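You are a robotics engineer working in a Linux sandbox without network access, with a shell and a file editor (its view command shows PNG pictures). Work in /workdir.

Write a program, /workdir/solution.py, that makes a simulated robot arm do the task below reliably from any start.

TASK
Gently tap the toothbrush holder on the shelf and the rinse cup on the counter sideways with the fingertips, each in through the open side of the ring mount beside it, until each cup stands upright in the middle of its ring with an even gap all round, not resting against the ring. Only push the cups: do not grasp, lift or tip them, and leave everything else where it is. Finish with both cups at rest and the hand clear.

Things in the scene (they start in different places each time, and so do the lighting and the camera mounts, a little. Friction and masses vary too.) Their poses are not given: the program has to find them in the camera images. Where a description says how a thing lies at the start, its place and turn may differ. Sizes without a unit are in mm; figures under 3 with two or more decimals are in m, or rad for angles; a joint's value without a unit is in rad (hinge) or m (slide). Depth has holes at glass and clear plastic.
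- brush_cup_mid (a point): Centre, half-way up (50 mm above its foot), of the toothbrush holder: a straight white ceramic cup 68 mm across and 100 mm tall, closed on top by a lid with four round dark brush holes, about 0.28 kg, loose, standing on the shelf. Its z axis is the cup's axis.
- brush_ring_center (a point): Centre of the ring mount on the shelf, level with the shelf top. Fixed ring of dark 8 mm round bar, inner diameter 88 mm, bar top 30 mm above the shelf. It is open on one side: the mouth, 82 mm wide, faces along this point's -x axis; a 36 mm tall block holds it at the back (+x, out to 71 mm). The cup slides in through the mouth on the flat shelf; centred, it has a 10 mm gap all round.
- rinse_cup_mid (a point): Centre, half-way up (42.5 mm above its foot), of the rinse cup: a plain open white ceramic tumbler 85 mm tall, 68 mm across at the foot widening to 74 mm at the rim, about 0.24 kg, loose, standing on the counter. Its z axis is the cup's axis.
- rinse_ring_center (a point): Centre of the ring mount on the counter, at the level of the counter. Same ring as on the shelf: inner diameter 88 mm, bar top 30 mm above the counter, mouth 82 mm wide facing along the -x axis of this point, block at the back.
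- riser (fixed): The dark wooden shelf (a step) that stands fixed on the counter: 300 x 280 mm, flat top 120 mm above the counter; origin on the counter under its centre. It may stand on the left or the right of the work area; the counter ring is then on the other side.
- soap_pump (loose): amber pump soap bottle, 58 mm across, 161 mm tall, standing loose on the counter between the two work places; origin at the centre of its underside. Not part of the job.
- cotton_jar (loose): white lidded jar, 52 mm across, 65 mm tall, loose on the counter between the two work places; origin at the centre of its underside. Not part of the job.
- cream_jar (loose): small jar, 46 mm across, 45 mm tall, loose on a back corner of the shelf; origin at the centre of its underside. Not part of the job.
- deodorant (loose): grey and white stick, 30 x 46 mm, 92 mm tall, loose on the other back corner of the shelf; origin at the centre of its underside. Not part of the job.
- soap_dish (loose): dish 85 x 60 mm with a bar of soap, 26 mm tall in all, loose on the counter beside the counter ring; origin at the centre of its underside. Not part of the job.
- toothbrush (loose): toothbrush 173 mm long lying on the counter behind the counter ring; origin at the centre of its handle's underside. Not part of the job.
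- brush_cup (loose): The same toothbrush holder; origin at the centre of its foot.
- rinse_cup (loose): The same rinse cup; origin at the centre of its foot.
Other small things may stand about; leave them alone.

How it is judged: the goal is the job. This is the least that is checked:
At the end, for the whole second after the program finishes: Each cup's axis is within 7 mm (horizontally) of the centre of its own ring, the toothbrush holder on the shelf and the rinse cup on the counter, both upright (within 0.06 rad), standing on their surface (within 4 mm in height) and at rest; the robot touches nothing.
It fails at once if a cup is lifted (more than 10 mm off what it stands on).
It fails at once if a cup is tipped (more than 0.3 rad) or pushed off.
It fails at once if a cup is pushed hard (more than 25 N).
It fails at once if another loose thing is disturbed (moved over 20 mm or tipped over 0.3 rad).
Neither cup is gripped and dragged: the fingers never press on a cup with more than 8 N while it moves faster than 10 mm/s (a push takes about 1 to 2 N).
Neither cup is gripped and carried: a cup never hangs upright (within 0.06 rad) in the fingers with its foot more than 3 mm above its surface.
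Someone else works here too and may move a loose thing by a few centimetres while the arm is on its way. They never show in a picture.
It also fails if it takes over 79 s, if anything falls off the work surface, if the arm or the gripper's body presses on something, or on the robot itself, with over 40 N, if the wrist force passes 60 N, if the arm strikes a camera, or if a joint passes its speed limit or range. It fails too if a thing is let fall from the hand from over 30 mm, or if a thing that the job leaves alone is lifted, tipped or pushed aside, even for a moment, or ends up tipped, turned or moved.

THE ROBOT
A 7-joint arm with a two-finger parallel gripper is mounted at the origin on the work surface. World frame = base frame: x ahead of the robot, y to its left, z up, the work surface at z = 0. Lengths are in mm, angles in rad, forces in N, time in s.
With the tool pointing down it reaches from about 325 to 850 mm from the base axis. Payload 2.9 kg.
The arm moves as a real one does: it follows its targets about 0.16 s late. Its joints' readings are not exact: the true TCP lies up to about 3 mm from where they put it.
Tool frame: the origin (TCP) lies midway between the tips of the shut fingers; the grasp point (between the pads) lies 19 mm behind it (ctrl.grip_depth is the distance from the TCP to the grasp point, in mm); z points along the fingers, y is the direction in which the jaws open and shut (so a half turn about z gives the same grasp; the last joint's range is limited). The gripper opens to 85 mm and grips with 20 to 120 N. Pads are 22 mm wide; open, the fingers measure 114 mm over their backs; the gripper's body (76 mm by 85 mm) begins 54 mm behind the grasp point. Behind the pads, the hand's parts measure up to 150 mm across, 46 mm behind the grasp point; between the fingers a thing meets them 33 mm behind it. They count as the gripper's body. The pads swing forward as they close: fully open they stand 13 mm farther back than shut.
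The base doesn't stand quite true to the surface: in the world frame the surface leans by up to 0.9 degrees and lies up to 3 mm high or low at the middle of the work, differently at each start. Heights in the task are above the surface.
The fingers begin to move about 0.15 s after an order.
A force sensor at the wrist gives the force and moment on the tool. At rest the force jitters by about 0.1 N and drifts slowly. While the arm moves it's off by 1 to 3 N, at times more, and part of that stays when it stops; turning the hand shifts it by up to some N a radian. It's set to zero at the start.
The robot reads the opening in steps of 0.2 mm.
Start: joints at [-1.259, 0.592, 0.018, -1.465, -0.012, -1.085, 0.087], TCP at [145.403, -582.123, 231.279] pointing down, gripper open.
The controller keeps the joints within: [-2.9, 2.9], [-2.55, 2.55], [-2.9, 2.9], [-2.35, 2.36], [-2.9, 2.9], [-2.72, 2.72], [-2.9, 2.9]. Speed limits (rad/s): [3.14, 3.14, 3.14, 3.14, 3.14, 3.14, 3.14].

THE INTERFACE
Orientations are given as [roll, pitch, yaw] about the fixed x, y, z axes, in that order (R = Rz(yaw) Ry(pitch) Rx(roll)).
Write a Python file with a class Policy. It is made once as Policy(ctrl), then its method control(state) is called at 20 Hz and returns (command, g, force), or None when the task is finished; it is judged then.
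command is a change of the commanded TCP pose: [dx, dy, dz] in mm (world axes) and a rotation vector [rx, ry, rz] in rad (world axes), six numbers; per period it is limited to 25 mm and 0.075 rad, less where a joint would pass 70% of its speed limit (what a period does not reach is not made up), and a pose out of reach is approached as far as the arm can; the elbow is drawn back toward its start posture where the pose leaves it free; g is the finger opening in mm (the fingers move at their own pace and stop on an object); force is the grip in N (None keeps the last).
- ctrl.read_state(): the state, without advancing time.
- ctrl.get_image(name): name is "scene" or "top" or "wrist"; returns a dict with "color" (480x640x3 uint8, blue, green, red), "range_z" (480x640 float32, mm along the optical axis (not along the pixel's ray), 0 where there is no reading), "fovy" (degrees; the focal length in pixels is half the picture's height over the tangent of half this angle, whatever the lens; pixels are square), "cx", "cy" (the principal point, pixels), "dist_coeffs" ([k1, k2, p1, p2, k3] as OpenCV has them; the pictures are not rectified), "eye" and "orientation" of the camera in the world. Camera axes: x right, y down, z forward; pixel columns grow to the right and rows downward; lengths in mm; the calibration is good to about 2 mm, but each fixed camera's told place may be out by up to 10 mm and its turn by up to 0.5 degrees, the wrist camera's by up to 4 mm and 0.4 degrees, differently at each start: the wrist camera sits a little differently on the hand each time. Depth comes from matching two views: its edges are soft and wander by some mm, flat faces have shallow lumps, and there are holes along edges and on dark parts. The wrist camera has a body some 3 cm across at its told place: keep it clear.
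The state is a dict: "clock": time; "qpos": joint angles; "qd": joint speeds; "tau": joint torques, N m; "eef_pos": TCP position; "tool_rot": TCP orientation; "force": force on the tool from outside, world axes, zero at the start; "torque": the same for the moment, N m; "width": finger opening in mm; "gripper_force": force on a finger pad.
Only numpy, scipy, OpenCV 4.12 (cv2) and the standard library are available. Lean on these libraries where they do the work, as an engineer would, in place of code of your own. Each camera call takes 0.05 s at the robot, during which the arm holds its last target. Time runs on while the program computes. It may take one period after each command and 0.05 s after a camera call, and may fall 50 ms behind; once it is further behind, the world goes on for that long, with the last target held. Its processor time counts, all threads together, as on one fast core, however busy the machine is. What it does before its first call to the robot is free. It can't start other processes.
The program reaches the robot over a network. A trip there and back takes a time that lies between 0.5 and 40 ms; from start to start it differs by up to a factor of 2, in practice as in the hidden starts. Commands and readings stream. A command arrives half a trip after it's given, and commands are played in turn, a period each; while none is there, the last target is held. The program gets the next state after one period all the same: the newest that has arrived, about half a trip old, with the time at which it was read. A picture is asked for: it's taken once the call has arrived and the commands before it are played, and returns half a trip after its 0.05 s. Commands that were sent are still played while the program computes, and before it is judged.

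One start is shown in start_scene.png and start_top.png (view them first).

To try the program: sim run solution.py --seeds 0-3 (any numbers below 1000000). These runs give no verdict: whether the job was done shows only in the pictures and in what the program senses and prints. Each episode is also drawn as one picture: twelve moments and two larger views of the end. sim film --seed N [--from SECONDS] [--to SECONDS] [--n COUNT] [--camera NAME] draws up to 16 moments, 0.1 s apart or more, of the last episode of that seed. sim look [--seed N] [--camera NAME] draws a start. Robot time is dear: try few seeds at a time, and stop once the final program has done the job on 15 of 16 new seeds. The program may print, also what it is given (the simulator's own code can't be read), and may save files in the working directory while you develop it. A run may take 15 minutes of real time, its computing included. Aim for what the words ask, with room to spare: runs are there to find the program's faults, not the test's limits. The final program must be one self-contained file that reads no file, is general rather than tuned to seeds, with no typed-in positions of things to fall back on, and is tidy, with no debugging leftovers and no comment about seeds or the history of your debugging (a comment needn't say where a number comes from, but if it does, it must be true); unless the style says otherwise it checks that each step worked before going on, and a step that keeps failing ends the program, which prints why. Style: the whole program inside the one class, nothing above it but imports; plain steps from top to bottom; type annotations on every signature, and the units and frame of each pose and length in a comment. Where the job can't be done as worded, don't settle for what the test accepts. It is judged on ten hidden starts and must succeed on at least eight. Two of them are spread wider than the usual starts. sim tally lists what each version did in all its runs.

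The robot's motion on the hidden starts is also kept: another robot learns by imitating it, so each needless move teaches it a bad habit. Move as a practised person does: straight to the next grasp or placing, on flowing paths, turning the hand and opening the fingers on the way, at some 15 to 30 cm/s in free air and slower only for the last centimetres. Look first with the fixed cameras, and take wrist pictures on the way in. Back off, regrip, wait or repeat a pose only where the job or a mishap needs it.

View /workdir/start_scene.png

View /workdir/start_top.png

```bash
cd /workdir; ls -la; sim --help; sim run --help; sim look --help; nproc; python3 -V
```

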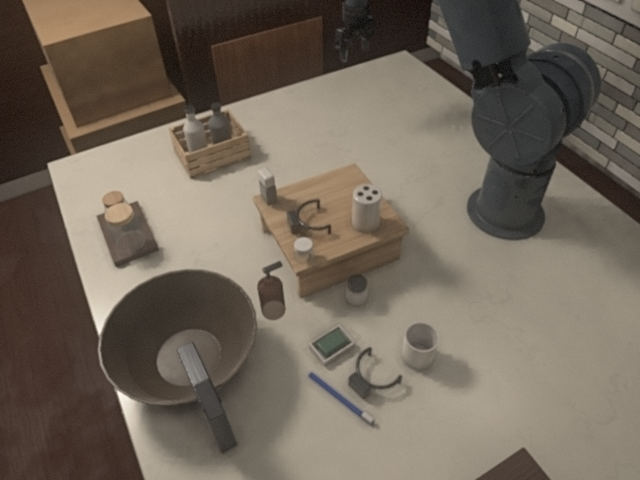

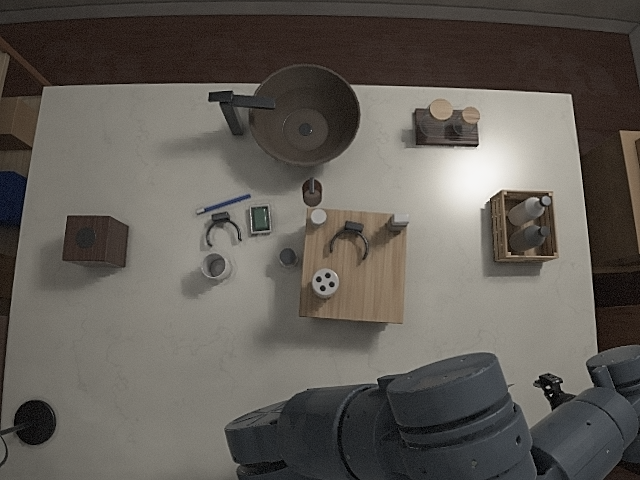

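```text
total 820
drwxr-xr-x  3 agent agent   4096 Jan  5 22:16 .
drwxr-xr-x 23 root  root    4096 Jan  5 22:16 ..
drwxr-xr-x  2 agent agent   4096 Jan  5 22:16 pics
-rw-r--r--  1 agent agent 389426 Jan  1  1970 start_scene.png
-rw-r--r--  1 agent agent 433291 Jan  1  1970 start_top.png
usage: sim [-h] {run,look,film,tally} ...

positional arguments:
  {run,look,film,tally}

options:
  -h, --help            show this help message and exit
usage: sim run [-h] [--seeds SEEDS] [--film] program

positional arguments:
  program

options:
  -h, --help     show this help message and exit
  --seeds SEEDS
  --film
usage: sim look [-h] [--seed SEED] [--camera CAMERA]

options:
  -h, --help       show this help message and exit
  --seed SEED
  --camera CAMERA
4
Python 3.13.15
```

```bash
cd /workdir; mkdir -p d; cat > cap.py <<'E'
import numpy as np, pickle, os, time
class Policy:
    def __init__(s, ctrl):
        s.c=ctrl
    def control(s, st):
        d={n:s.c.get_image(n) for n in ("scene","top","wrist")}
        d['st']=st
        d['top2']=s.c.get_image('top')
        key="%d"%(abs(d['top']['eye'][0]*1000)%100000)
        pickle.dump(d,open('d/s%s.pkl'%key,'wb'))
        print(key, st, s.c.grip_depth, [x for x in dir(s.c) if x[0]!='_'])
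        for n in ("scene","top","wrist"): print(n,{k:v for k,v in d[n].items() if k not in('color','range_z')})
        return None
E
time sim run cap.py --seeds 0-7; ls d pics
```

```text
seed 0: ran (1.57 s)
  peaks (forces smoothed over 0.04 s; joint_speed as a share of its limit): {'wrist_N': 0.13, 'joint_speed': 0.0}
  printed:
    41781 {'clock': 0.0, 'qpos': array([-1.25932932,  0.5920248 ,  0.01994046, -1.46511208, -0.01048849,
           -1.08494914,  0.0872174 ]), 'qd': array([-0.00752219, -0.00181314, -0.00566254,  0.00043881,  0.00037979,
            0.00482024,  0.00055248]), 'tau': array([-7.21272277e-01, -1.25893170e+02, -6.87949461e+00,  4.00180256e+01,
           -1.80557449e+00, -4.85274879e-02,  2.09918865e-02]), 'eef_pos': array([ 146.68545951, -581.74622399,  230.91007333]), 'tool_rot': array([-3.13977767e+00,  5.29617619e-04, -1.32510957e+00]), 'force': array([0., 0., 0.]), 'torque': array([-0.00179746, -0.00116266, -0.00270366]), 'gripper_force': 0.0, 'width': 85.36} 18.700000000000003 ['MotionError', 'get_image', 'grip_depth', 'read_state']
    scene {'fovy': 49.32522260042214, 'cx': 321.49718293031293, 'cy': 236.05553945523408, 'dist_coeffs': array([-0.07376945,  0.        ,  0.        ,  0.        ,  0.        ]), 'eye': array([ 931.15805879,  636.93368727, 1080.07043389]), 'orientation': array([-2.45005255, -0.01491742,  2.63981994])}
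    top {'fovy': 57.87137824026198, 'cx': 320.22446744717416, 'cy': 244.8234042735171, 'dist_coeffs': array([-0.09444309,  0.        ,  0.        ,  0.        ,  0.        ]), 'eye': array([ 341.78177584,  -79.85387742, 1262.51804465]), 'orientation': array([-2.95569819,  0.00695548, -1.58093473])}
    wrist {'fovy': 58.651523692802016, 'cx': 317.9195970144547, 'cy': 238.20311781492245, 'dist_coeffs': array([-0.09776923,  0.        ,  0.        ,  0.        ,  0.        ]), 'eye': array([ 182.33602886, -655.48234787,  374.14360004]), 'orientation': array([ 2.82340093e+00,  2.04576448e-03, -2.89557048e+00])}
seed 1: ran (1.58 s)
  peaks (forces smoothed over 0.04 s; joint_speed as a share of its limit): {'wrist_N': 0.65, 'joint_speed': 0.0}
  printed:
    34893 {'clock': 0.0, 'qpos': array([-1.25960918,  0.60212767,  0.01991384, -1.47150997, -0.0104838 ,
           -1.08489031,  0.08719552]), 'qd': array([-0.01178009, -0.00288271, -0.00463459,  0.00524628, -0.00123898,
            0.00198881,  0.00131304]), 'tau': array([ 7.01802774e-01, -8.17632608e+01, -6.61955938e+00,  2.25550284e+01,
           -1.72227549e+00, -1.10526877e-01,  2.06599328e-02]), 'eef_pos': array([ 144.98762008, -577.16643408,  222.80124008]), 'tool_rot': array([-3.14097248,  0.01692729, -1.32533066]), 'force': array([0., 0., 0.]), 'torque': array([ 0.002668  , -0.00610427,  0.00180601]), 'gripper_force': 0.0, 'width': 85.36} 18.700000000000003 ['MotionError', 'get_image', 'grip_depth', 'read_state']
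    scene {'fovy': 49.32522260042214, 'cx': 321.49718293031293, 'cy': 236.05553945523408, 'dist_coeffs': array([-0.07376945,  0.        ,  0.        ,  0.        ,  0.        ]), 'eye': array([ 948.13970497,  626.52376729, 1023.81487984]), 'orientation': array([-2.43632062, -0.01563889,  2.62113787])}
    top {'fovy': 57.87137824026198, 'cx': 320.22446744717416, 'cy': 244.8234042735171, 'dist_coeffs': array([-0.09444309,  0.        ,  0.        ,  0.        ,  0.        ]), 'eye': array([ 334.89398043,  -56.17876476, 1280.3817721 ]), 'orientation': array([-2.95936008,  0.00623929, -1.59055527])}
    wrist {'fovy': 58.651523692802016, 'cx': 317.9195970144547, 'cy': 238.20311781492245, 'dist_coeffs': array([-0.09776923,  0.        ,  0.        ,  0.        ,  0.        ]), 'eye': array([ 181.47045081, -653.11939294,  364.79704652]), 'orientation': array([ 2.80718238e+00,  8.92543021e-04, -2.89564774e+00])}
seed 2: ran (1.61 s)
  peaks (forces smoothed over 0.04 s; joint_speed as a share of its limit): {'wrist_N': 0.32, 'joint_speed': 0.0}
  printed:
    30541 {'clock': 0.0, 'qpos': array([-1.25927349,  0.60183078,  0.01998578, -1.46462936, -0.01048421,
           -1.08490463,  0.08720298]), 'qd': array([-0.00616336, -0.0033628 , -0.00541325,  0.00103756, -0.00146497,
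           -0.00037993,  0.00056414]), 'tau': array([-1.09798012e+00, -8.14324268e+01, -7.08976772e+00,  3.94408457e+01,
           -1.80123803e+00, -7.39645129e-02, -3.50770311e-03]), 'eef_pos': array([ 146.4021659 , -580.6587058 ,  225.19841538]), 'tool_rot': array([-3.14034925,  0.00979099, -1.32501231]), 'force': array([0., 0., 0.]), 'torque': array([ 0.00067193,  0.00350549, -0.00190922]), 'gripper_force': 0.0, 'width': 85.36} 18.700000000000003 ['MotionError', 'get_image', 'grip_depth', 'read_state']
    scene {'fovy': 49.32522260042214, 'cx': 321.49718293031293, 'cy': 236.05553945523408, 'dist_coeffs': array([-0.07376945,  0.        ,  0.        ,  0.        ,  0.        ]), 'eye': array([ 946.10297417,  644.30150232, 1061.29098325]), 'orientation': array([-2.43980423,  0.01253199,  2.62185666])}
    top {'fovy': 57.87137824026198, 'cx': 320.22446744717416, 'cy': 244.8234042735171, 'dist_coeffs': array([-0.09444309,  0.        ,  0.        ,  0.        ,  0.        ]), 'eye': array([ 330.54150429,  -55.58228033, 1286.52841255]), 'orientation': array([-2.94724425, -0.0161267 , -1.55713398])}
    wrist {'fovy': 58.651523692802016, 'cx': 317.9195970144547, 'cy': 238.20311781492245, 'dist_coeffs': array([-0.09776923,  0.        ,  0.        ,  0.        ,  0.        ]), 'eye': array([ 182.42058385, -655.63162315,  367.60746884]), 'orientation': array([ 2.81399537e+00,  1.46472165e-03, -2.89553948e+00])}
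seed 3: ran (1.57 s)
  peaks (forces smoothed over 0.04 s; joint_speed as a share of its limit): {'wrist_N': 0.16, 'joint_speed': 0.0}
  printed:
    27372 {'clock': 0.0, 'qpos': array([-1.25917201,  0.59201696,  0.02002944, -1.47129447, -0.01045761,
           -1.0848829 ,  0.08720629]), 'qd': array([-0.00501768,  0.00043765, -0.00437806, -0.00139538, -0.00117223,
           -0.00158311,  0.00018584]), 'tau': array([-1.75402936e+00, -1.26492849e+02, -7.47185705e+00,  2.26134577e+01,
           -1.82294034e+00, -8.39242783e-02,  2.54194322e-02]), 'eef_pos': array([ 145.80362454, -578.60581033,  228.87101194]), 'tool_rot': array([-3.14020282,  0.00662253, -1.32481454]), 'force': array([0., 0., 0.]), 'torque': array([-0.00177567, -0.0024685 , -0.00377477]), 'gripper_force': 0.0, 'width': 85.36} 18.700000000000003 ['MotionError', 'get_image', 'grip_depth', 'read_state']
    scene {'fovy': 49.32522260042214, 'cx': 321.49718293031293, 'cy': 236.05553945523408, 'dist_coeffs': array([-0.07376945,  0.        ,  0.        ,  0.        ,  0.        ]), 'eye': array([ 933.66514598,  636.19953577, 1061.5489186 ]), 'orientation': array([-2.44480785,  0.01773351,  2.62849017])}
    top {'fovy': 57.87137824026198, 'cx': 320.22446744717416, 'cy': 244.8234042735171, 'dist_coeffs': array([-0.09444309,  0.        ,  0.        ,  0.        ,  0.        ]), 'eye': array([ 327.37229474,  -64.28540017, 1282.14698342]), 'orientation': array([-2.96633226,  0.00805537, -1.54741976])}
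    wrist {'fovy': 58.651523692802016, 'cx': 317.9195970144547, 'cy': 238.20311781492245, 'dist_coeffs': array([-0.09776923,  0.        ,  0.        ,  0.        ,  0.        ]), 'eye': array([ 181.72249158, -653.11568799,  371.55043476]), 'orientation': array([ 2.81715790e+00,  1.60404442e-03, -2.89529294e+00])}
seed 4: ran (1.57 s)
  peaks (forces smoothed over 0.04 s; joint_speed as a share of its limit): {'wrist_N': 0.17, 'joint_speed': 0.0}
  printed:
    32178 {'clock': 0.0, 'qpos': array([-1.25952723,  0.59201997,  0.01984891, -1.47129064, -0.01052072,
           -1.08488858,  0.08718194]), 'qd': array([-0.00575358, -0.0023084 , -0.00500415,  0.0006772 , -0.00059006,
           -0.00121401,  0.00029879]), 'tau': array([ 7.62343315e-01, -1.26468938e+02, -6.65877281e+00,  2.26536638e+01,
           -1.76345649e+00, -6.39820139e-02, -9.01605441e-03]), 'eef_pos': array([ 145.47355812, -578.67395023,  228.89121043]), 'tool_rot': array([-3.14035897,  0.00661585, -1.32526644]), 'force': array([0., 0., 0.]), 'torque': array([ 0.00701133, -0.00503583,  0.00752937]), 'gripper_force': 0.0, 'width': 85.36} 18.700000000000003 ['MotionError', 'get_image', 'grip_depth', 'read_state']
    scene {'fovy': 49.32522260042214, 'cx': 321.49718293031293, 'cy': 236.05553945523408, 'dist_coeffs': array([-0.07376945,  0.        ,  0.        ,  0.        ,  0.        ]), 'eye': array([ 955.88319088,  667.43733476, 1055.55649085]), 'orientation': array([-2.41458093, -0.00341706,  2.60441695])}
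    top {'fovy': 57.87137824026198, 'cx': 320.22446744717416, 'cy': 244.8234042735171, 'dist_coeffs': array([-0.09444309,  0.        ,  0.        ,  0.        ,  0.        ]), 'eye': array([ 332.17862544,  -67.52115572, 1284.37410837]), 'orientation': array([-2.95461405,  0.01113904, -1.56177873])}
    wrist {'fovy': 58.651523692802016, 'cx': 317.9195970144547, 'cy': 238.20311781492245, 'dist_coeffs': array([-0.09776923,  0.        ,  0.        ,  0.        ,  0.        ]), 'eye': array([ 181.39112939, -653.18599011,  371.56609573]), 'orientation': array([ 2.81716023e+00,  1.46311318e-03, -2.89575466e+00])}
seed 5: ran (1.57 s)
  peaks (forces smoothed over 0.04 s; joint_speed as a share of its limit): {'wrist_N': 0.15, 'joint_speed': 0.0}
  printed:
    31382 {'clock': 0.0, 'qpos': array([-1.25927263,  0.59202334,  0.01992697, -1.46513149, -0.01047493,
           -1.08495113,  0.08717831]), 'qd': array([-6.22921686e-03, -2.79388440e-03, -2.63773041e-03,  1.66610635e-03,
           -8.26511344e-05, -4.48662484e-03, -1.27341252e-03]), 'tau': array([-6.27957259e-01, -1.25576902e+02, -6.98805944e+00,  4.00579278e+01,
           -1.82260179e+00, -3.76949747e-02,  3.02374740e-02]), 'eef_pos': array([ 146.71096582, -581.72637827,  230.9048967 ]), 'tool_rot': array([-3.13977489e+00,  5.49971952e-04, -1.32503111e+00]), 'force': array([0., 0., 0.]), 'torque': array([-0.00059254,  0.00158604,  0.00254243]), 'gripper_force': 0.0, 'width': 85.36} 18.700000000000003 ['MotionError', 'get_image', 'grip_depth', 'read_state']
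    scene {'fovy': 49.32522260042214, 'cx': 321.49718293031293, 'cy': 236.05553945523408, 'dist_coeffs': array([-0.07376945,  0.        ,  0.        ,  0.        ,  0.        ]), 'eye': array([ 939.40553661,  622.5901571 , 1063.76162198]), 'orientation': array([-2.44249402, -0.02336366,  2.67424467])}
    top {'fovy': 57.87137824026198, 'cx': 320.22446744717416, 'cy': 244.8234042735171, 'dist_coeffs': array([-0.09444309,  0.        ,  0.        ,  0.        ,  0.        ]), 'eye': array([ 331.3822368 ,  -63.03525561, 1267.5456428 ]), 'orientation': array([-2.95873095, -0.00337149, -1.58950962])}
    wrist {'fovy': 58.651523692802016, 'cx': 317.9195970144547, 'cy': 238.20311781492245, 'dist_coeffs': array([-0.09776923,  0.        ,  0.        ,  0.        ,  0.        ]), 'eye': array([ 182.35874914, -655.47614001,  374.13909779]), 'orientation': array([ 2.82338913e+00,  2.04885248e-03, -2.89553632e+00])}
seed 6: ran (1.57 s)
  peaks (forces smoothed over 0.04 s; joint_speed as a share of its limit): {'wrist_N': 0.14, 'joint_speed': 0.0}
  printed:
    70068 {'clock': 0.0, 'qpos': array([-1.25950994,  0.59202222,  0.01984186, -1.46511909, -0.01052709,
           -1.0849079 ,  0.08719795]), 'qd': array([-0.00469437, -0.00187975, -0.00420467,  0.00218907, -0.00036591,
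           -0.0008847 ,  0.00020446]), 'tau': array([ 4.03266914e-01, -1.26041248e+02, -6.68522241e+00,  3.99824375e+01,
           -1.78866147e+00, -4.27101686e-02,  4.80536199e-03]), 'eef_pos': array([ 146.51487319, -581.79326941,  230.92089102]), 'tool_rot': array([-3.13986337e+00,  4.86286526e-04, -1.32533457e+00]), 'force': array([0., 0., 0.]), 'torque': array([0.00308459, 0.00112252, 0.00143065]), 'gripper_force': 0.0, 'width': 85.36} 18.700000000000003 ['MotionError', 'get_image', 'grip_depth', 'read_state']
    scene {'fovy': 49.32522260042214, 'cx': 321.49718293031293, 'cy': 236.05553945523408, 'dist_coeffs': array([-0.07376945,  0.        ,  0.        ,  0.        ,  0.        ]), 'eye': array([ 944.85029784,  640.72064201, 1063.6480303 ]), 'orientation': array([-2.44367343, -0.00988532,  2.63506501])}
    top {'fovy': 57.87137824026198, 'cx': 320.22446744717416, 'cy': 244.8234042735171, 'dist_coeffs': array([-0.09444309,  0.        ,  0.        ,  0.        ,  0.        ]), 'eye': array([ 370.0688072 ,  -75.02108145, 1277.87090043]), 'orientation': array([-2.98024475e+00, -2.90960726e-03, -1.55657982e+00])}
    wrist {'fovy': 58.651523692802016, 'cx': 317.9195970144547, 'cy': 238.20311781492245, 'dist_coeffs': array([-0.09776923,  0.        ,  0.        ,  0.        ,  0.        ]), 'eye': array([ 182.16445122, -655.52452937,  374.15758836]), 'orientation': array([ 2.82342122e+00,  1.97600986e-03, -2.89580890e+00])}
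seed 7: ran (1.6 s)
  peaks (forces smoothed over 0.04 s; joint_speed as a share of its limit): {'wrist_N': 0.32, 'joint_speed': 0.0}
  printed:
    5918 {'clock': 0.0, 'qpos': array([-1.25922623,  0.60182747,  0.02001177, -1.46465054, -0.01045967,
           -1.08493087,  0.08719741]), 'qd': array([-0.00769948, -0.00430586, -0.00526976,  0.00165277, -0.00130237,
            0.00017442, -0.00083559]), 'tau': array([-1.08109967e+00, -8.14220063e+01, -7.35154767e+00,  3.94710430e+01,
           -1.82687853e+00, -9.89424376e-02,  2.26963153e-02]), 'eef_pos': array([ 146.44548933, -580.62798692,  225.1895763 ]), 'tool_rot': array([-3.14031681,  0.00983781, -1.32494912]), 'force': array([0., 0., 0.]), 'torque': array([-0.00376528,  0.00252155,  0.00683104]), 'gripper_force': 0.0, 'width': 85.36} 18.700000000000003 ['MotionError', 'get_image', 'grip_depth', 'read_state']
    scene {'fovy': 49.32522260042214, 'cx': 321.49718293031293, 'cy': 236.05553945523408, 'dist_coeffs': array([-0.07376945,  0.        ,  0.        ,  0.        ,  0.        ]), 'eye': array([ 916.76039255,  619.42143554, 1042.47328775]), 'orientation': array([-2.44085484,  0.01299797,  2.62924117])}
    top {'fovy': 57.87137824026198, 'cx': 320.22446744717416, 'cy': 244.8234042735171, 'dist_coeffs': array([-0.09444309,  0.        ,  0.        ,  0.        ,  0.        ]), 'eye': array([ 305.91862489,  -84.15189224, 1262.40466808]), 'orientation': array([-2.93127593,  0.02291645, -1.53943053])}
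    wrist {'fovy': 58.651523692802016, 'cx': 317.9195970144547, 'cy': 238.20311781492245, 'dist_coeffs': array([-0.09776923,  0.        ,  0.        ,  0.        ,  0.        ]), 'eye': array([ 182.53011719, -655.60013906,  367.5959408 ]), 'orientation': array([ 2.81398070e+00,  1.51978040e-03, -2.89538551e+00])}
8 run
d:
s27372.pkl
s30541.pkl
s31382.pkl
s32178.pkl
s34893.pkl
s41781.pkl
s5918.pkl
s70068.pkl

pics:

real	0m6.687s
user	0m0.016s
sys	0m0.004s
```

```bash
cd /workdir; i=0; for k in 41781 34893 30541 27372 32178 31382 70068 5918; do mv d/s$k.pkl d/seed$i.pkl; i=$((i+1)); done
cat > lib.py <<'E'
import numpy as np, cv2, pickle
from scipy.spatial.transform import Rotation as Rot
def K(im):
    f=240/np.tan(np.radians(im['fovy'])/2); return np.array([[f,0,im['cx']],[0,f,im['cy']],[0,0,1]])
def cloud(im):
    u,v=np.meshgrid(np.arange(640.),np.arange(480.))
    p=cv2.undistortPoints(np.stack([u,v],-1).reshape(-1,1,2),K(im),im['dist_coeffs']).reshape(480,640,2)
    r=np.dstack([p,np.ones((480,640))])@Rot.from_euler('xyz',im['orientation']).as_matrix().T
    P=im['eye']+r*im['range_z'][...,None]; P[im['range_z']==0]=np.nan
    return P
def hm(z,lo,hi):
    c=cv2.applyColorMap(np.clip((np.nan_to_num(z)-lo)/(hi-lo)*255,0,255).astype(np.uint8),cv2.COLORMAP_TURBO); c[np.isnan(z)]=0; return c
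def load(i): return pickle.load(open(f'd/seed{i}.pkl','rb'))
E
python3 -c "
from lib import *
T=[load(i)['top']['color'][100:380,130:510] for i in range(8)]
cv2.imwrite('a.png',np.vstack([np.hstack(T[:4]),np.hstack(T[4:])]))
T=[load(i)['scene']['color'][100:480,170:550] for i in range(8)]
cv2.imwrite('b.png',np.vstack([np.hstack(T[:4]),np.hstack(T[4:])]))
d=load(0)
r=[]
for n,s in (('top',np.s_[170:340,170:430]),('scene',np.s_[160:420,220:480])):
  r.append(cv2.resize(np.hstack([d[n]['color'][s],hm(cloud(d[n])[...,2],-20,240)[s]]),None,fx=3,fy=3,interpolation=0))
cv2.imwrite('c.png',np.vstack(r))
cv2.imwrite('w.png',np.hstack([d['wrist']['color'],hm(cloud(d['wrist'])[...,2],-20,340)]))
"
```

View /workdir/a.png

View /workdir/b.png

View /workdir/c.png

View /workdir/w.png

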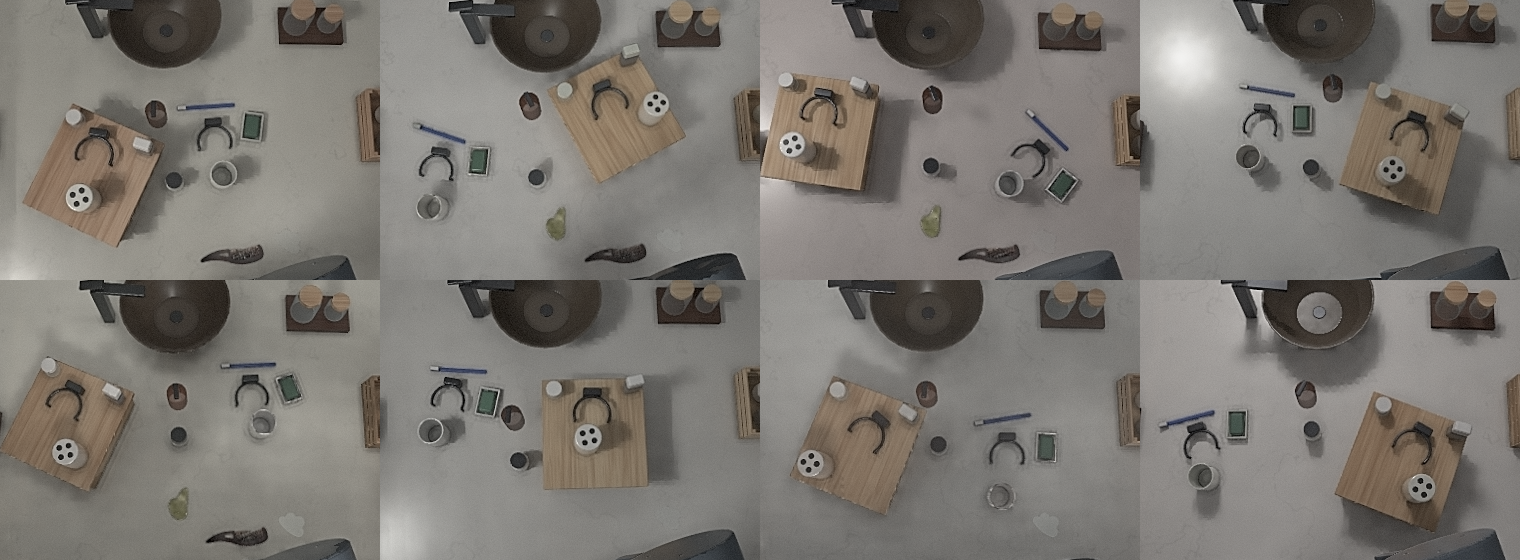

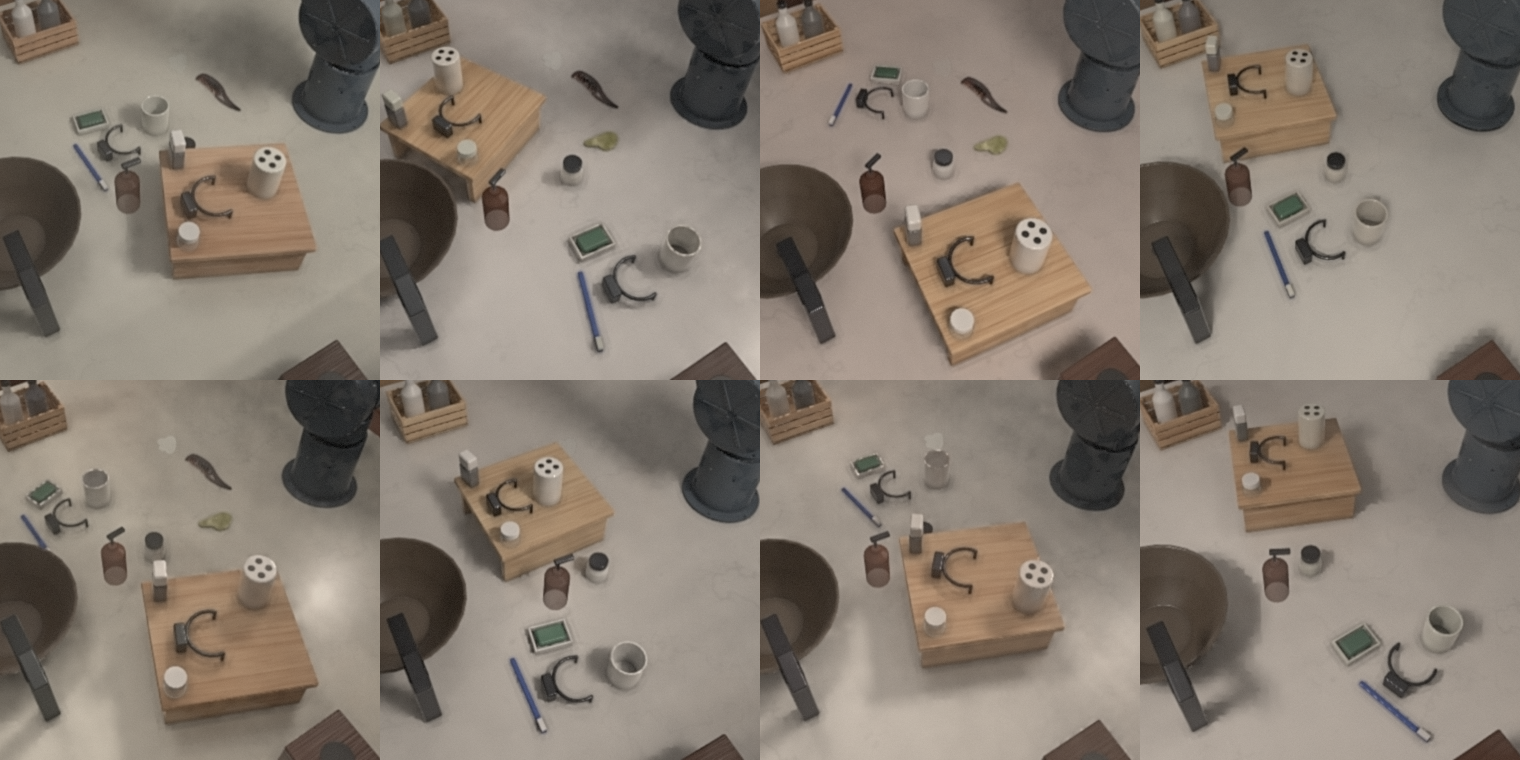

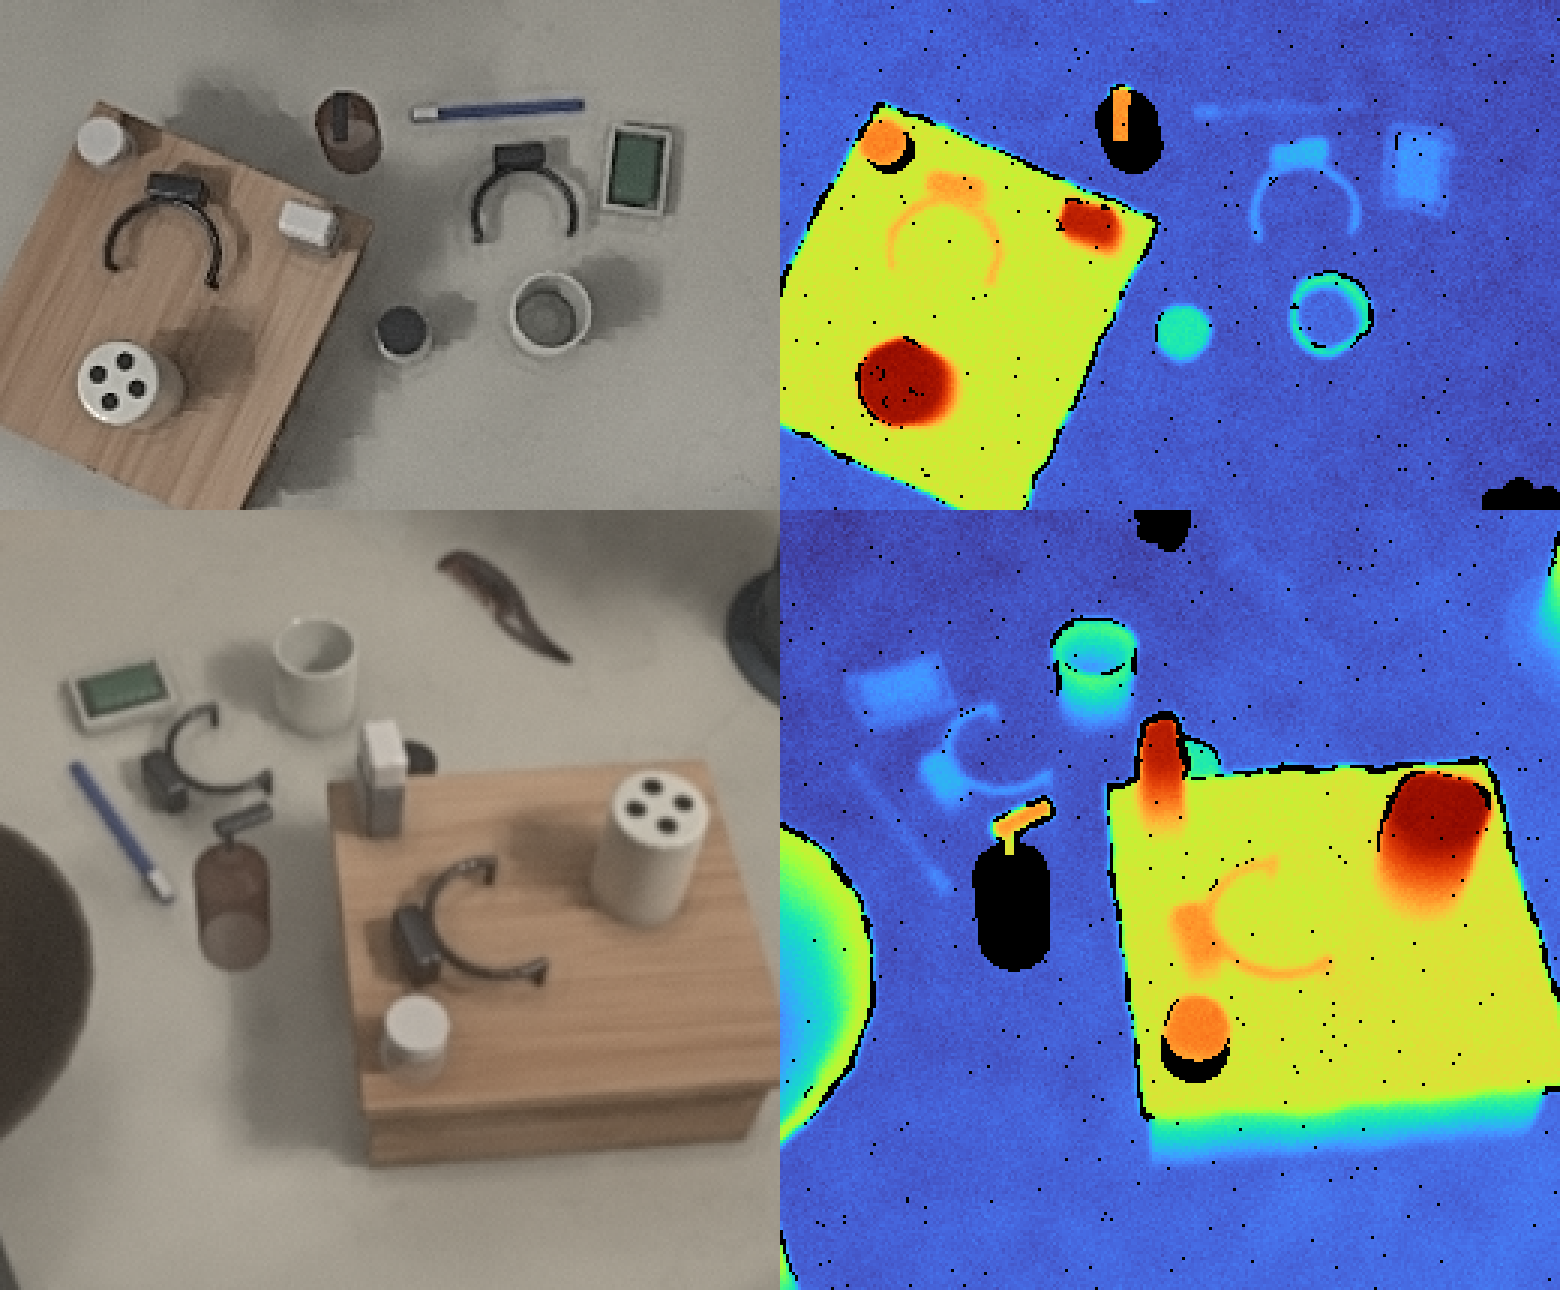

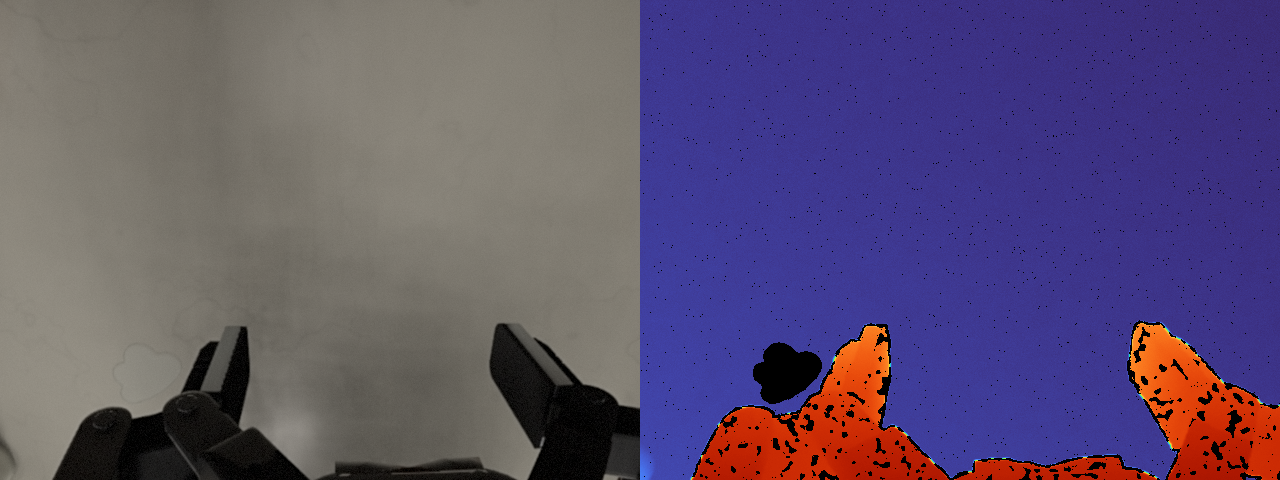

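```bash
cd /workdir; cat > cap.py <<'E'
import numpy as np, pickle
class Policy:
    def __init__(s, ctrl):
        s.c=ctrl
    def control(s, st):
        d={n:s.c.get_image(n) for n in ("scene","top","wrist")}
        d['st']=st
        key="%d"%(abs(d['top']['eye'][0]*1000)%100000)
        pickle.dump(d,open('d/s%s.pkl'%key,'wb'))
        print('KEY',key)
        return None
E
sim run cap.py --seeds 8-31 > o.txt; i=8; for k in $(grep KEY o.txt | awk '{print $2}'); do mv d/s$k.pkl d/seed$i.pkl; i=$((i+1)); done
cat > det.py <<'E'
from lib import *
import time
from scipy import ndimage
def survey(im):
    P=cloud(im).reshape(-1,3); P=P[np.isfinite(P[:,0])]
    P=P[(P[:,0]>200)&(P[:,0]<900)&(abs(P[:,1])<600)]
    Q=P[::7]; A=np.c_[Q[:,:2],np.ones(len(Q))]; c=np.array([0,0,np.median(Q[:,2])])
    for tol in (20,10,5,4):
        m=abs(Q[:,2]-A@c)<tol; c=np.linalg.lstsq(A[m],Q[m,2],rcond=None)[0]
    h=P[:,2]-P[:,:2]@c[:2]-c[2]
    s=4; ij=((P[:,:2]-[200,-600])/s).astype(int)
    H=np.full((175,300),-99,np.float32); np.maximum.at(H,tuple(ij.T),h)
    xy=lambda k:(np.array(np.unravel_index(k,H.shape))+.5)*s+[200,-600]
    n,l,st,_=cv2.connectedComponentsWithStats((abs(H-120)<10).astype(np.uint8))
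    k=1+st[1:,4].argmax(); sh=np.zeros(H.shape,np.uint8); cv2.fillConvexPoly(sh,cv2.convexHull(cv2.findNonZero((l==k).astype(np.uint8))),1)
    hs=np.median(H[l==k]); G=H-sh*hs
    X,Y=np.mgrid[-20:21,-20:21]*s; R=np.hypot(X,Y)
    def mean(img,k): return cv2.filter2D(img.astype(np.float32),-1,(k/k.sum()).astype(np.float32),borderType=cv2.BORDER_CONSTANT)
    low=(G>12)&(G<45); flat=abs(G)<10
    best=[]
    yaws=np.radians(np.arange(-180,180,10))
    for a in yaws:
        u=X*np.cos(a)+Y*np.sin(a); v=-X*np.sin(a)+Y*np.cos(a)
        body=((abs(R-48)<4)&(u>-18))|((u>50)&(u<71)&(abs(v)<22))
        free=(R<38)|((R<56)&(u<0)&(abs(v)<34))|((abs(R-61)<3)&(abs(v)>32)&(u>-18))
        best.append(mean(low,body)-mean(low,free))
    best=np.array(best); B=best.max(0); o={}
    for nm,m in (('brush',sh>0),('rinse',sh==0)):
        S=np.where(m,B,-1); k=S.argmax(); ring=xy(k); yaw=yaws[best.reshape(len(yaws),-1)[:,k].argmax()]
        I,J=np.indices(H.shape); far=lambda k:np.hypot(I-k//300,J-k%300)>10
        if nm=='brush': C=mean(abs(G-100)<15,R<32)-mean(G>60,(R>42)&(R<50))
        else: C=mean((G>50)&(G<100),abs(R-34)<4)-mean(G>50,R<22)-mean(G>50,(R>46)&(R<54))
        C=np.where(m,C,-1); kc=C.argmax(); cup=xy(kc); d=cup-ring
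        o[nm]=dict(ring=ring,yaw=yaw,cup=cup,rel=np.array([d@[np.cos(yaw),np.sin(yaw)],d@[-np.sin(yaw),np.cos(yaw)]]),sc=np.array([S.max(),S[far(k)].max(),C.max(),C[far(kc)].max()]))
    return o,c,hs
if __name__=='__main__':
  np.set_printoptions(precision=2,suppress=True,linewidth=200)
  for i in range(32):
    t=time.time(); o,c,hs=survey(load(i)['top'])
    for n,v in o.items(): print(i,n,v['ring'],round(np.degrees(v['yaw'])),v['cup'],'r',round(np.hypot(*v['cup'])),v['rel'].round(),v['sc'],round(float(hs),1),round(c@[550,0,1],1))
E
python3 det.py
cat > mv.py <<'E'
import numpy as np, pickle
from scipy.spatial.transform import Rotation as Rot
class Policy:
    def __init__(s, ctrl):
        s.c=ctrl; s.g=s.run(); s.log=[]; s.ims=[]
    def control(s, st):
        s.st=st
        return next(s.g,None)
    def go(s,p,yaw,tilt,T,hold=0,pics=()):
        R1=Rot.from_euler('z',yaw)*Rot.from_euler('y',-tilt)*Rot.from_euler('x',np.pi)
        p0=s.p.copy(); R0=s.R; rv=(R1*R0.inv()).as_rotvec(); n=int(T*20)
        for i in range(1,n+1+hold):
            u=min(i/n,1); u=u*u*(3-2*u)
            q=p0+(np.array(p)-p0)*u; R=Rot.from_rotvec(rv*u)*R0
            c=np.r_[q-s.p,(R*s.R.inv()).as_rotvec()]; s.p=q; s.R=R
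            s.log.append((q,R.as_matrix(),s.st))
            yield c,40,20
            if i in pics: s.ims.append((s.c.get_image('wrist'),s.c.read_state()))
        if hold: s.ims.append((s.c.get_image('wrist'),s.c.read_state()))
    def run(s):
        s.p=s.st['eef_pos'].copy(); s.R=Rot.from_euler('xyz',s.st['tool_rot'])
        yield from s.go([440,-180,200],0,.45,2.5,20,(35,40,45))
        yield from s.go([420,-180,120],0,.45,1,20,(10,))
        yield from s.go([390,-180,40],0,.45,1.2,20,(12,))
        yield from s.go([420,-180,40],0,.45,1.5,20)
        yield from s.go([400,-180,160],0,.45,1,20)
        yield from s.go([520,-180,160],0.5,.45,3,20)
        yield from s.go([480,-150,160],-0.5,.45,3,20)
        yield from s.go([430,0,300],0,.45,1.5,0)
        yield from s.go([400,190,280],-0.2,.45,1.5,20)
        pickle.dump((s.log,s.ims),open('d/mv.pkl','wb'))
E
```

```text
0 brush [530. 178.] -10 [414. 194.] r 457 [-117.   -4.] [0.97 0.52 0.99 0.3 ] 121.0 6.5
0 rinse [ 586. -142.] 0 [ 482. -162.] r 508 [-104.  -20.] [0.9  0.64 0.75 0.19] 121.0 6.5
1 brush [ 654. -162.] 20 [ 634. -274.] r 691 [-57. -98.] [0.94 0.49 0.97 0.26] 121.0 -1.4
1 rinse [498. 346.] -10 [390. 342.] r 519 [-106.  -23.] [0.85 0.58 0.8  0.23] 121.0 -1.4
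2 brush [638. 286.] -10 [534. 326.] r 626 [-109.   21.] [0.82 0.46 0.97 0.28] 121.2 4.8
2 rinse [ 538. -302.] -50 [ 462. -242.] r 522 [-95. -20.] [0.91 0.58 0.66 0.17] 121.2 4.8
3 brush [ 554. -258.] -20 [ 458. -206.] r 502 [-108.   16.] [0.94 0.49 0.95 0.26] 120.8 5.7
3 rinse [602. 162.] 0 [502. 182.] r 534 [-100.   20.] [0.88 0.59 0.65 0.17] 120.8 5.7
4 brush [598. 298.] -30 [466. 262.] r 535 [-96. -97.] [0.84 0.45 0.95 0.36] 120.5 -1.3
4 rinse [ 658. -234.] 0 [ 570. -258.] r 626 [-88. -24.] [0.81 0.63 0.77 0.14] 120.5 -1.3
5 brush [ 570. -130.] 0 [ 498. -110.] r 510 [-72.  20.] [0.92 0.48 0.98 0.27] 120.8 -3.4
5 rinse [642. 294.] -20 [542. 318.] r 628 [-102.  -12.] [0.84 0.61 0.73 0.13] 120.8 -3.4
6 brush [526. 150.] -40 [442. 266.] r 516 [-139.   35.] [0.96 0.51 0.98 0.27] 121.4 2.9
6 rinse [ 482. -242.] 0 [ 370. -222.] r 431 [-112.   20.] [0.96 0.61 0.61 0.17] 121.4 2.9
7 brush [ 490. -270.] -30 [ 382. -278.] r 472 [-90. -61.] [0.93 0.53 0.97 0.28] 121.6 -0.7
7 rinse [498. 334.] 20 [402. 306.] r 505 [-100.    7.] [0.86 0.64 0.7  0.17] 121.6 -0.7
8 brush [594. 254.] 0 [470. 314.] r 565 [-124.   60.] [0.88 0.49 0.95 0.3 ] 121.3 -0.4
8 rinse [ 638. -310.] 0 [ 538. -298.] r 615 [-100.   12.] [0.85 0.61 0.75 0.18] 121.3 -0.4
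9 brush [ 650. -278.] -40 [ 602. -182.] r 629 [-98.  43.] [0.87 0.52 0.95 0.26] 121.1 -1.8
9 rinse [662. 270.] 30 [590. 206.] r 625 [-94. -19.] [0.84 0.6  0.76 0.15] 121.1 -1.8
10 brush [546. 170.] 10 [414.  82.] r 422 [-145.  -64.] [0.89 0.5  0.97 0.34] 120.9 5.5
10 rinse [ 686. -182.] 40 [ 630. -258.] r 681 [-92. -22.] [0.88 0.55 0.74 0.14] 120.9 5.5
11 brush [602. 174.] -20 [462. 178.] r 495 [-133.  -44.] [0.89 0.49 0.99 0.28] 121.0 -0.7
11 rinse [ 474. -298.] -50 [ 422. -210.] r 471 [-101.   17.] [0.92 0.61 0.57 0.14] 121.0 -0.7
12 brush [ 510. -166.] -20 [ 410. -126.] r 429 [-108.    3.] [0.95 0.53 1.   0.26] 121.4 -1.7
12 rinse [546. 310.] -10 [458. 306.] r 551 [-86. -19.] [0.84 0.58 0.79 0.13] 121.4 -1.7
13 brush [ 558. -210.] -20 [ 474. -198.] r 514 [-83. -17.] [0.93 0.5  0.99 0.23] 121.1 7.9
13 rinse [518. 274.] -20 [414. 330.] r 529 [-117.   17.] [0.92 0.61 0.8  0.14] 121.1 7.9
14 brush [ 510. -294.] -20 [ 426. -278.] r 509 [-84. -14.] [0.93 0.5  0.97 0.31] 120.9 2.4
14 rinse [506. 334.] 10 [394. 346.] r 524 [-108.   31.] [0.89 0.59 0.72 0.18] 120.9 2.4
15 brush [642. 230.] 10 [538. 130.] r 553 [-120.  -80.] [0.96 0.49 0.95 0.29] 121.1 -1.0
15 rinse [ 538. -158.] 20 [ 430. -194.] r 472 [-114.    3.] [0.97 0.65 0.71 0.16] 121.1 -1.0
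16 brush [ 582. -322.] -10 [ 502. -254.] r 563 [-91.  53.] [0.89 0.51 0.97 0.25] 121.1 2.5
16 rinse [566. 250.] 20 [458. 210.] r 504 [-115.   -1.] [0.9  0.61 0.75 0.17] 121.1 2.5
17 brush [610. 270.] -20 [518. 250.] r 575 [-80. -50.] [0.9  0.52 0.97 0.32] 121.4 -3.1
17 rinse [ 638. -270.] 10 [ 542. -310.] r 624 [-101.  -23.] [0.95 0.61 0.74 0.16] 121.4 -3.1
18 brush [ 534. -178.] 0 [ 434. -186.] r 472 [-100.   -8.] [0.87 0.5  0.97 0.27] 121.2 -4.1
18 rinse [546. 214.] -10 [450. 238.] r 509 [-99.   7.] [0.93 0.56 0.79 0.12] 121.2 -4.1
19 brush [ 606. -202.] -10 [ 526. -174.] r 554 [-84.  14.] [0.92 0.49 0.96 0.27] 121.2 -4.8
19 rinse [494. 154.] -30 [402. 206.] r 452 [-106.   -1.] [0.96 0.6  0.66 0.17] 121.2 -4.8
20 brush [ 550. -278.] -20 [ 442. -278.] r 522 [-101.  -37.] [0.89 0.48 0.99 0.27] 121.2 6.9
20 rinse [586. 126.] 30 [486.  50.] r 489 [-125.  -16.] [0.91 0.59 0.66 0.19] 121.2 6.9
21 brush [518. 290.] 40 [378. 306.] r 486 [-97. 102.] [0.94 0.54 0.97 0.23] 121.3 8.2
21 rinse [ 642. -306.] -20 [ 542. -242.] r 594 [-116.   26.] [0.83 0.58 0.82 0.14] 121.3 8.2
22 brush [ 646. -146.] 30 [ 586. -282.] r 650 [-120.  -88.] [0.91 0.5  0.97 0.29] 121.1 1.0
22 rinse [594. 214.] 20 [478. 178.] r 510 [-121.    6.] [0.89 0.63 0.71 0.15] 121.1 1.0
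23 brush [602. 182.] -30 [558. 270.] r 620 [-82.  54.] [0.9  0.49 0.91 0.24] 121.2 5.4
23 rinse [ 506. -202.] -20 [ 418. -158.] r 447 [-98.  11.] [0.88 0.61 0.54 0.17] 121.2 5.4
24 brush [ 570. -330.] -10 [ 490. -326.] r 589 [-79. -10.] [0.82 0.52 0.99 0.24] 121.2 -2.8
24 rinse [598. 322.] -10 [494. 322.] r 590 [-102.  -18.] [0.88 0.61 0.74 0.16] 121.2 -2.8
25 brush [630. 310.] -20 [534. 386.] r 659 [-116.   39.] [0.95 0.52 0.94 0.31] 120.7 -10.0
25 rinse [ 522. -294.] 30 [ 446. -346.] r 564 [-92.  -7.] [0.93 0.59 0.73 0.16] 120.7 -10.0
26 brush [606. 334.] 30 [490. 326.] r 589 [-104.   51.] [0.94 0.58 0.96 0.3 ] 121.1 -8.9
26 rinse [ 510. -230.] 0 [ 414. -234.] r 476 [-96.  -4.] [0.84 0.61 0.73 0.12] 121.1 -8.9
27 brush [ 558. -338.] -20 [ 442. -278.] r 522 [-130.   17.] [0.91 0.53 0.96 0.23] 121.0 5.9
27 rinse [630. 322.] -30 [542. 386.] r 665 [-108.   11.] [0.89 0.6  0.76 0.13] 121.0 5.9
28 brush [574. 178.] 0 [478. 202.] r 519 [-96.  24.] [0.95 0.54 0.98 0.31] 120.7 8.6
28 rinse [ 666. -194.] 40 [ 582. -258.] r 637 [-105.    5.] [0.87 0.62 0.74 0.18] 120.7 8.6
29 brush [474. 254.] 20 [398. 226.] r 458 [-81.  -0.] [0.88 0.54 0.98 0.33] 120.8 -4.3
29 rinse [ 474. -158.] 20 [ 386. -222.] r 445 [-105.  -30.] [0.95 0.61 0.65 0.12] 120.8 -4.3
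30 brush [578. 138.] 0 [478. 162.] r 505 [-100.   24.] [0.9  0.51 0.97 0.34] 121.1 -7.1
30 rinse [ 498. -186.] -30 [ 418. -142.] r 441 [-91.  -2.] [0.91 0.58 0.56 0.12] 121.1 -7.1
31 brush [ 586. -318.] 0 [ 454. -286.] r 537 [-132.   32.] [0.87 0.51 0.98 0.28] 121.2 6.4
31 rinse [594. 246.] -20 [478. 246.] r 538 [-109.  -40.] [0.91 0.59 0.78 0.14] 121.2 6.4
```

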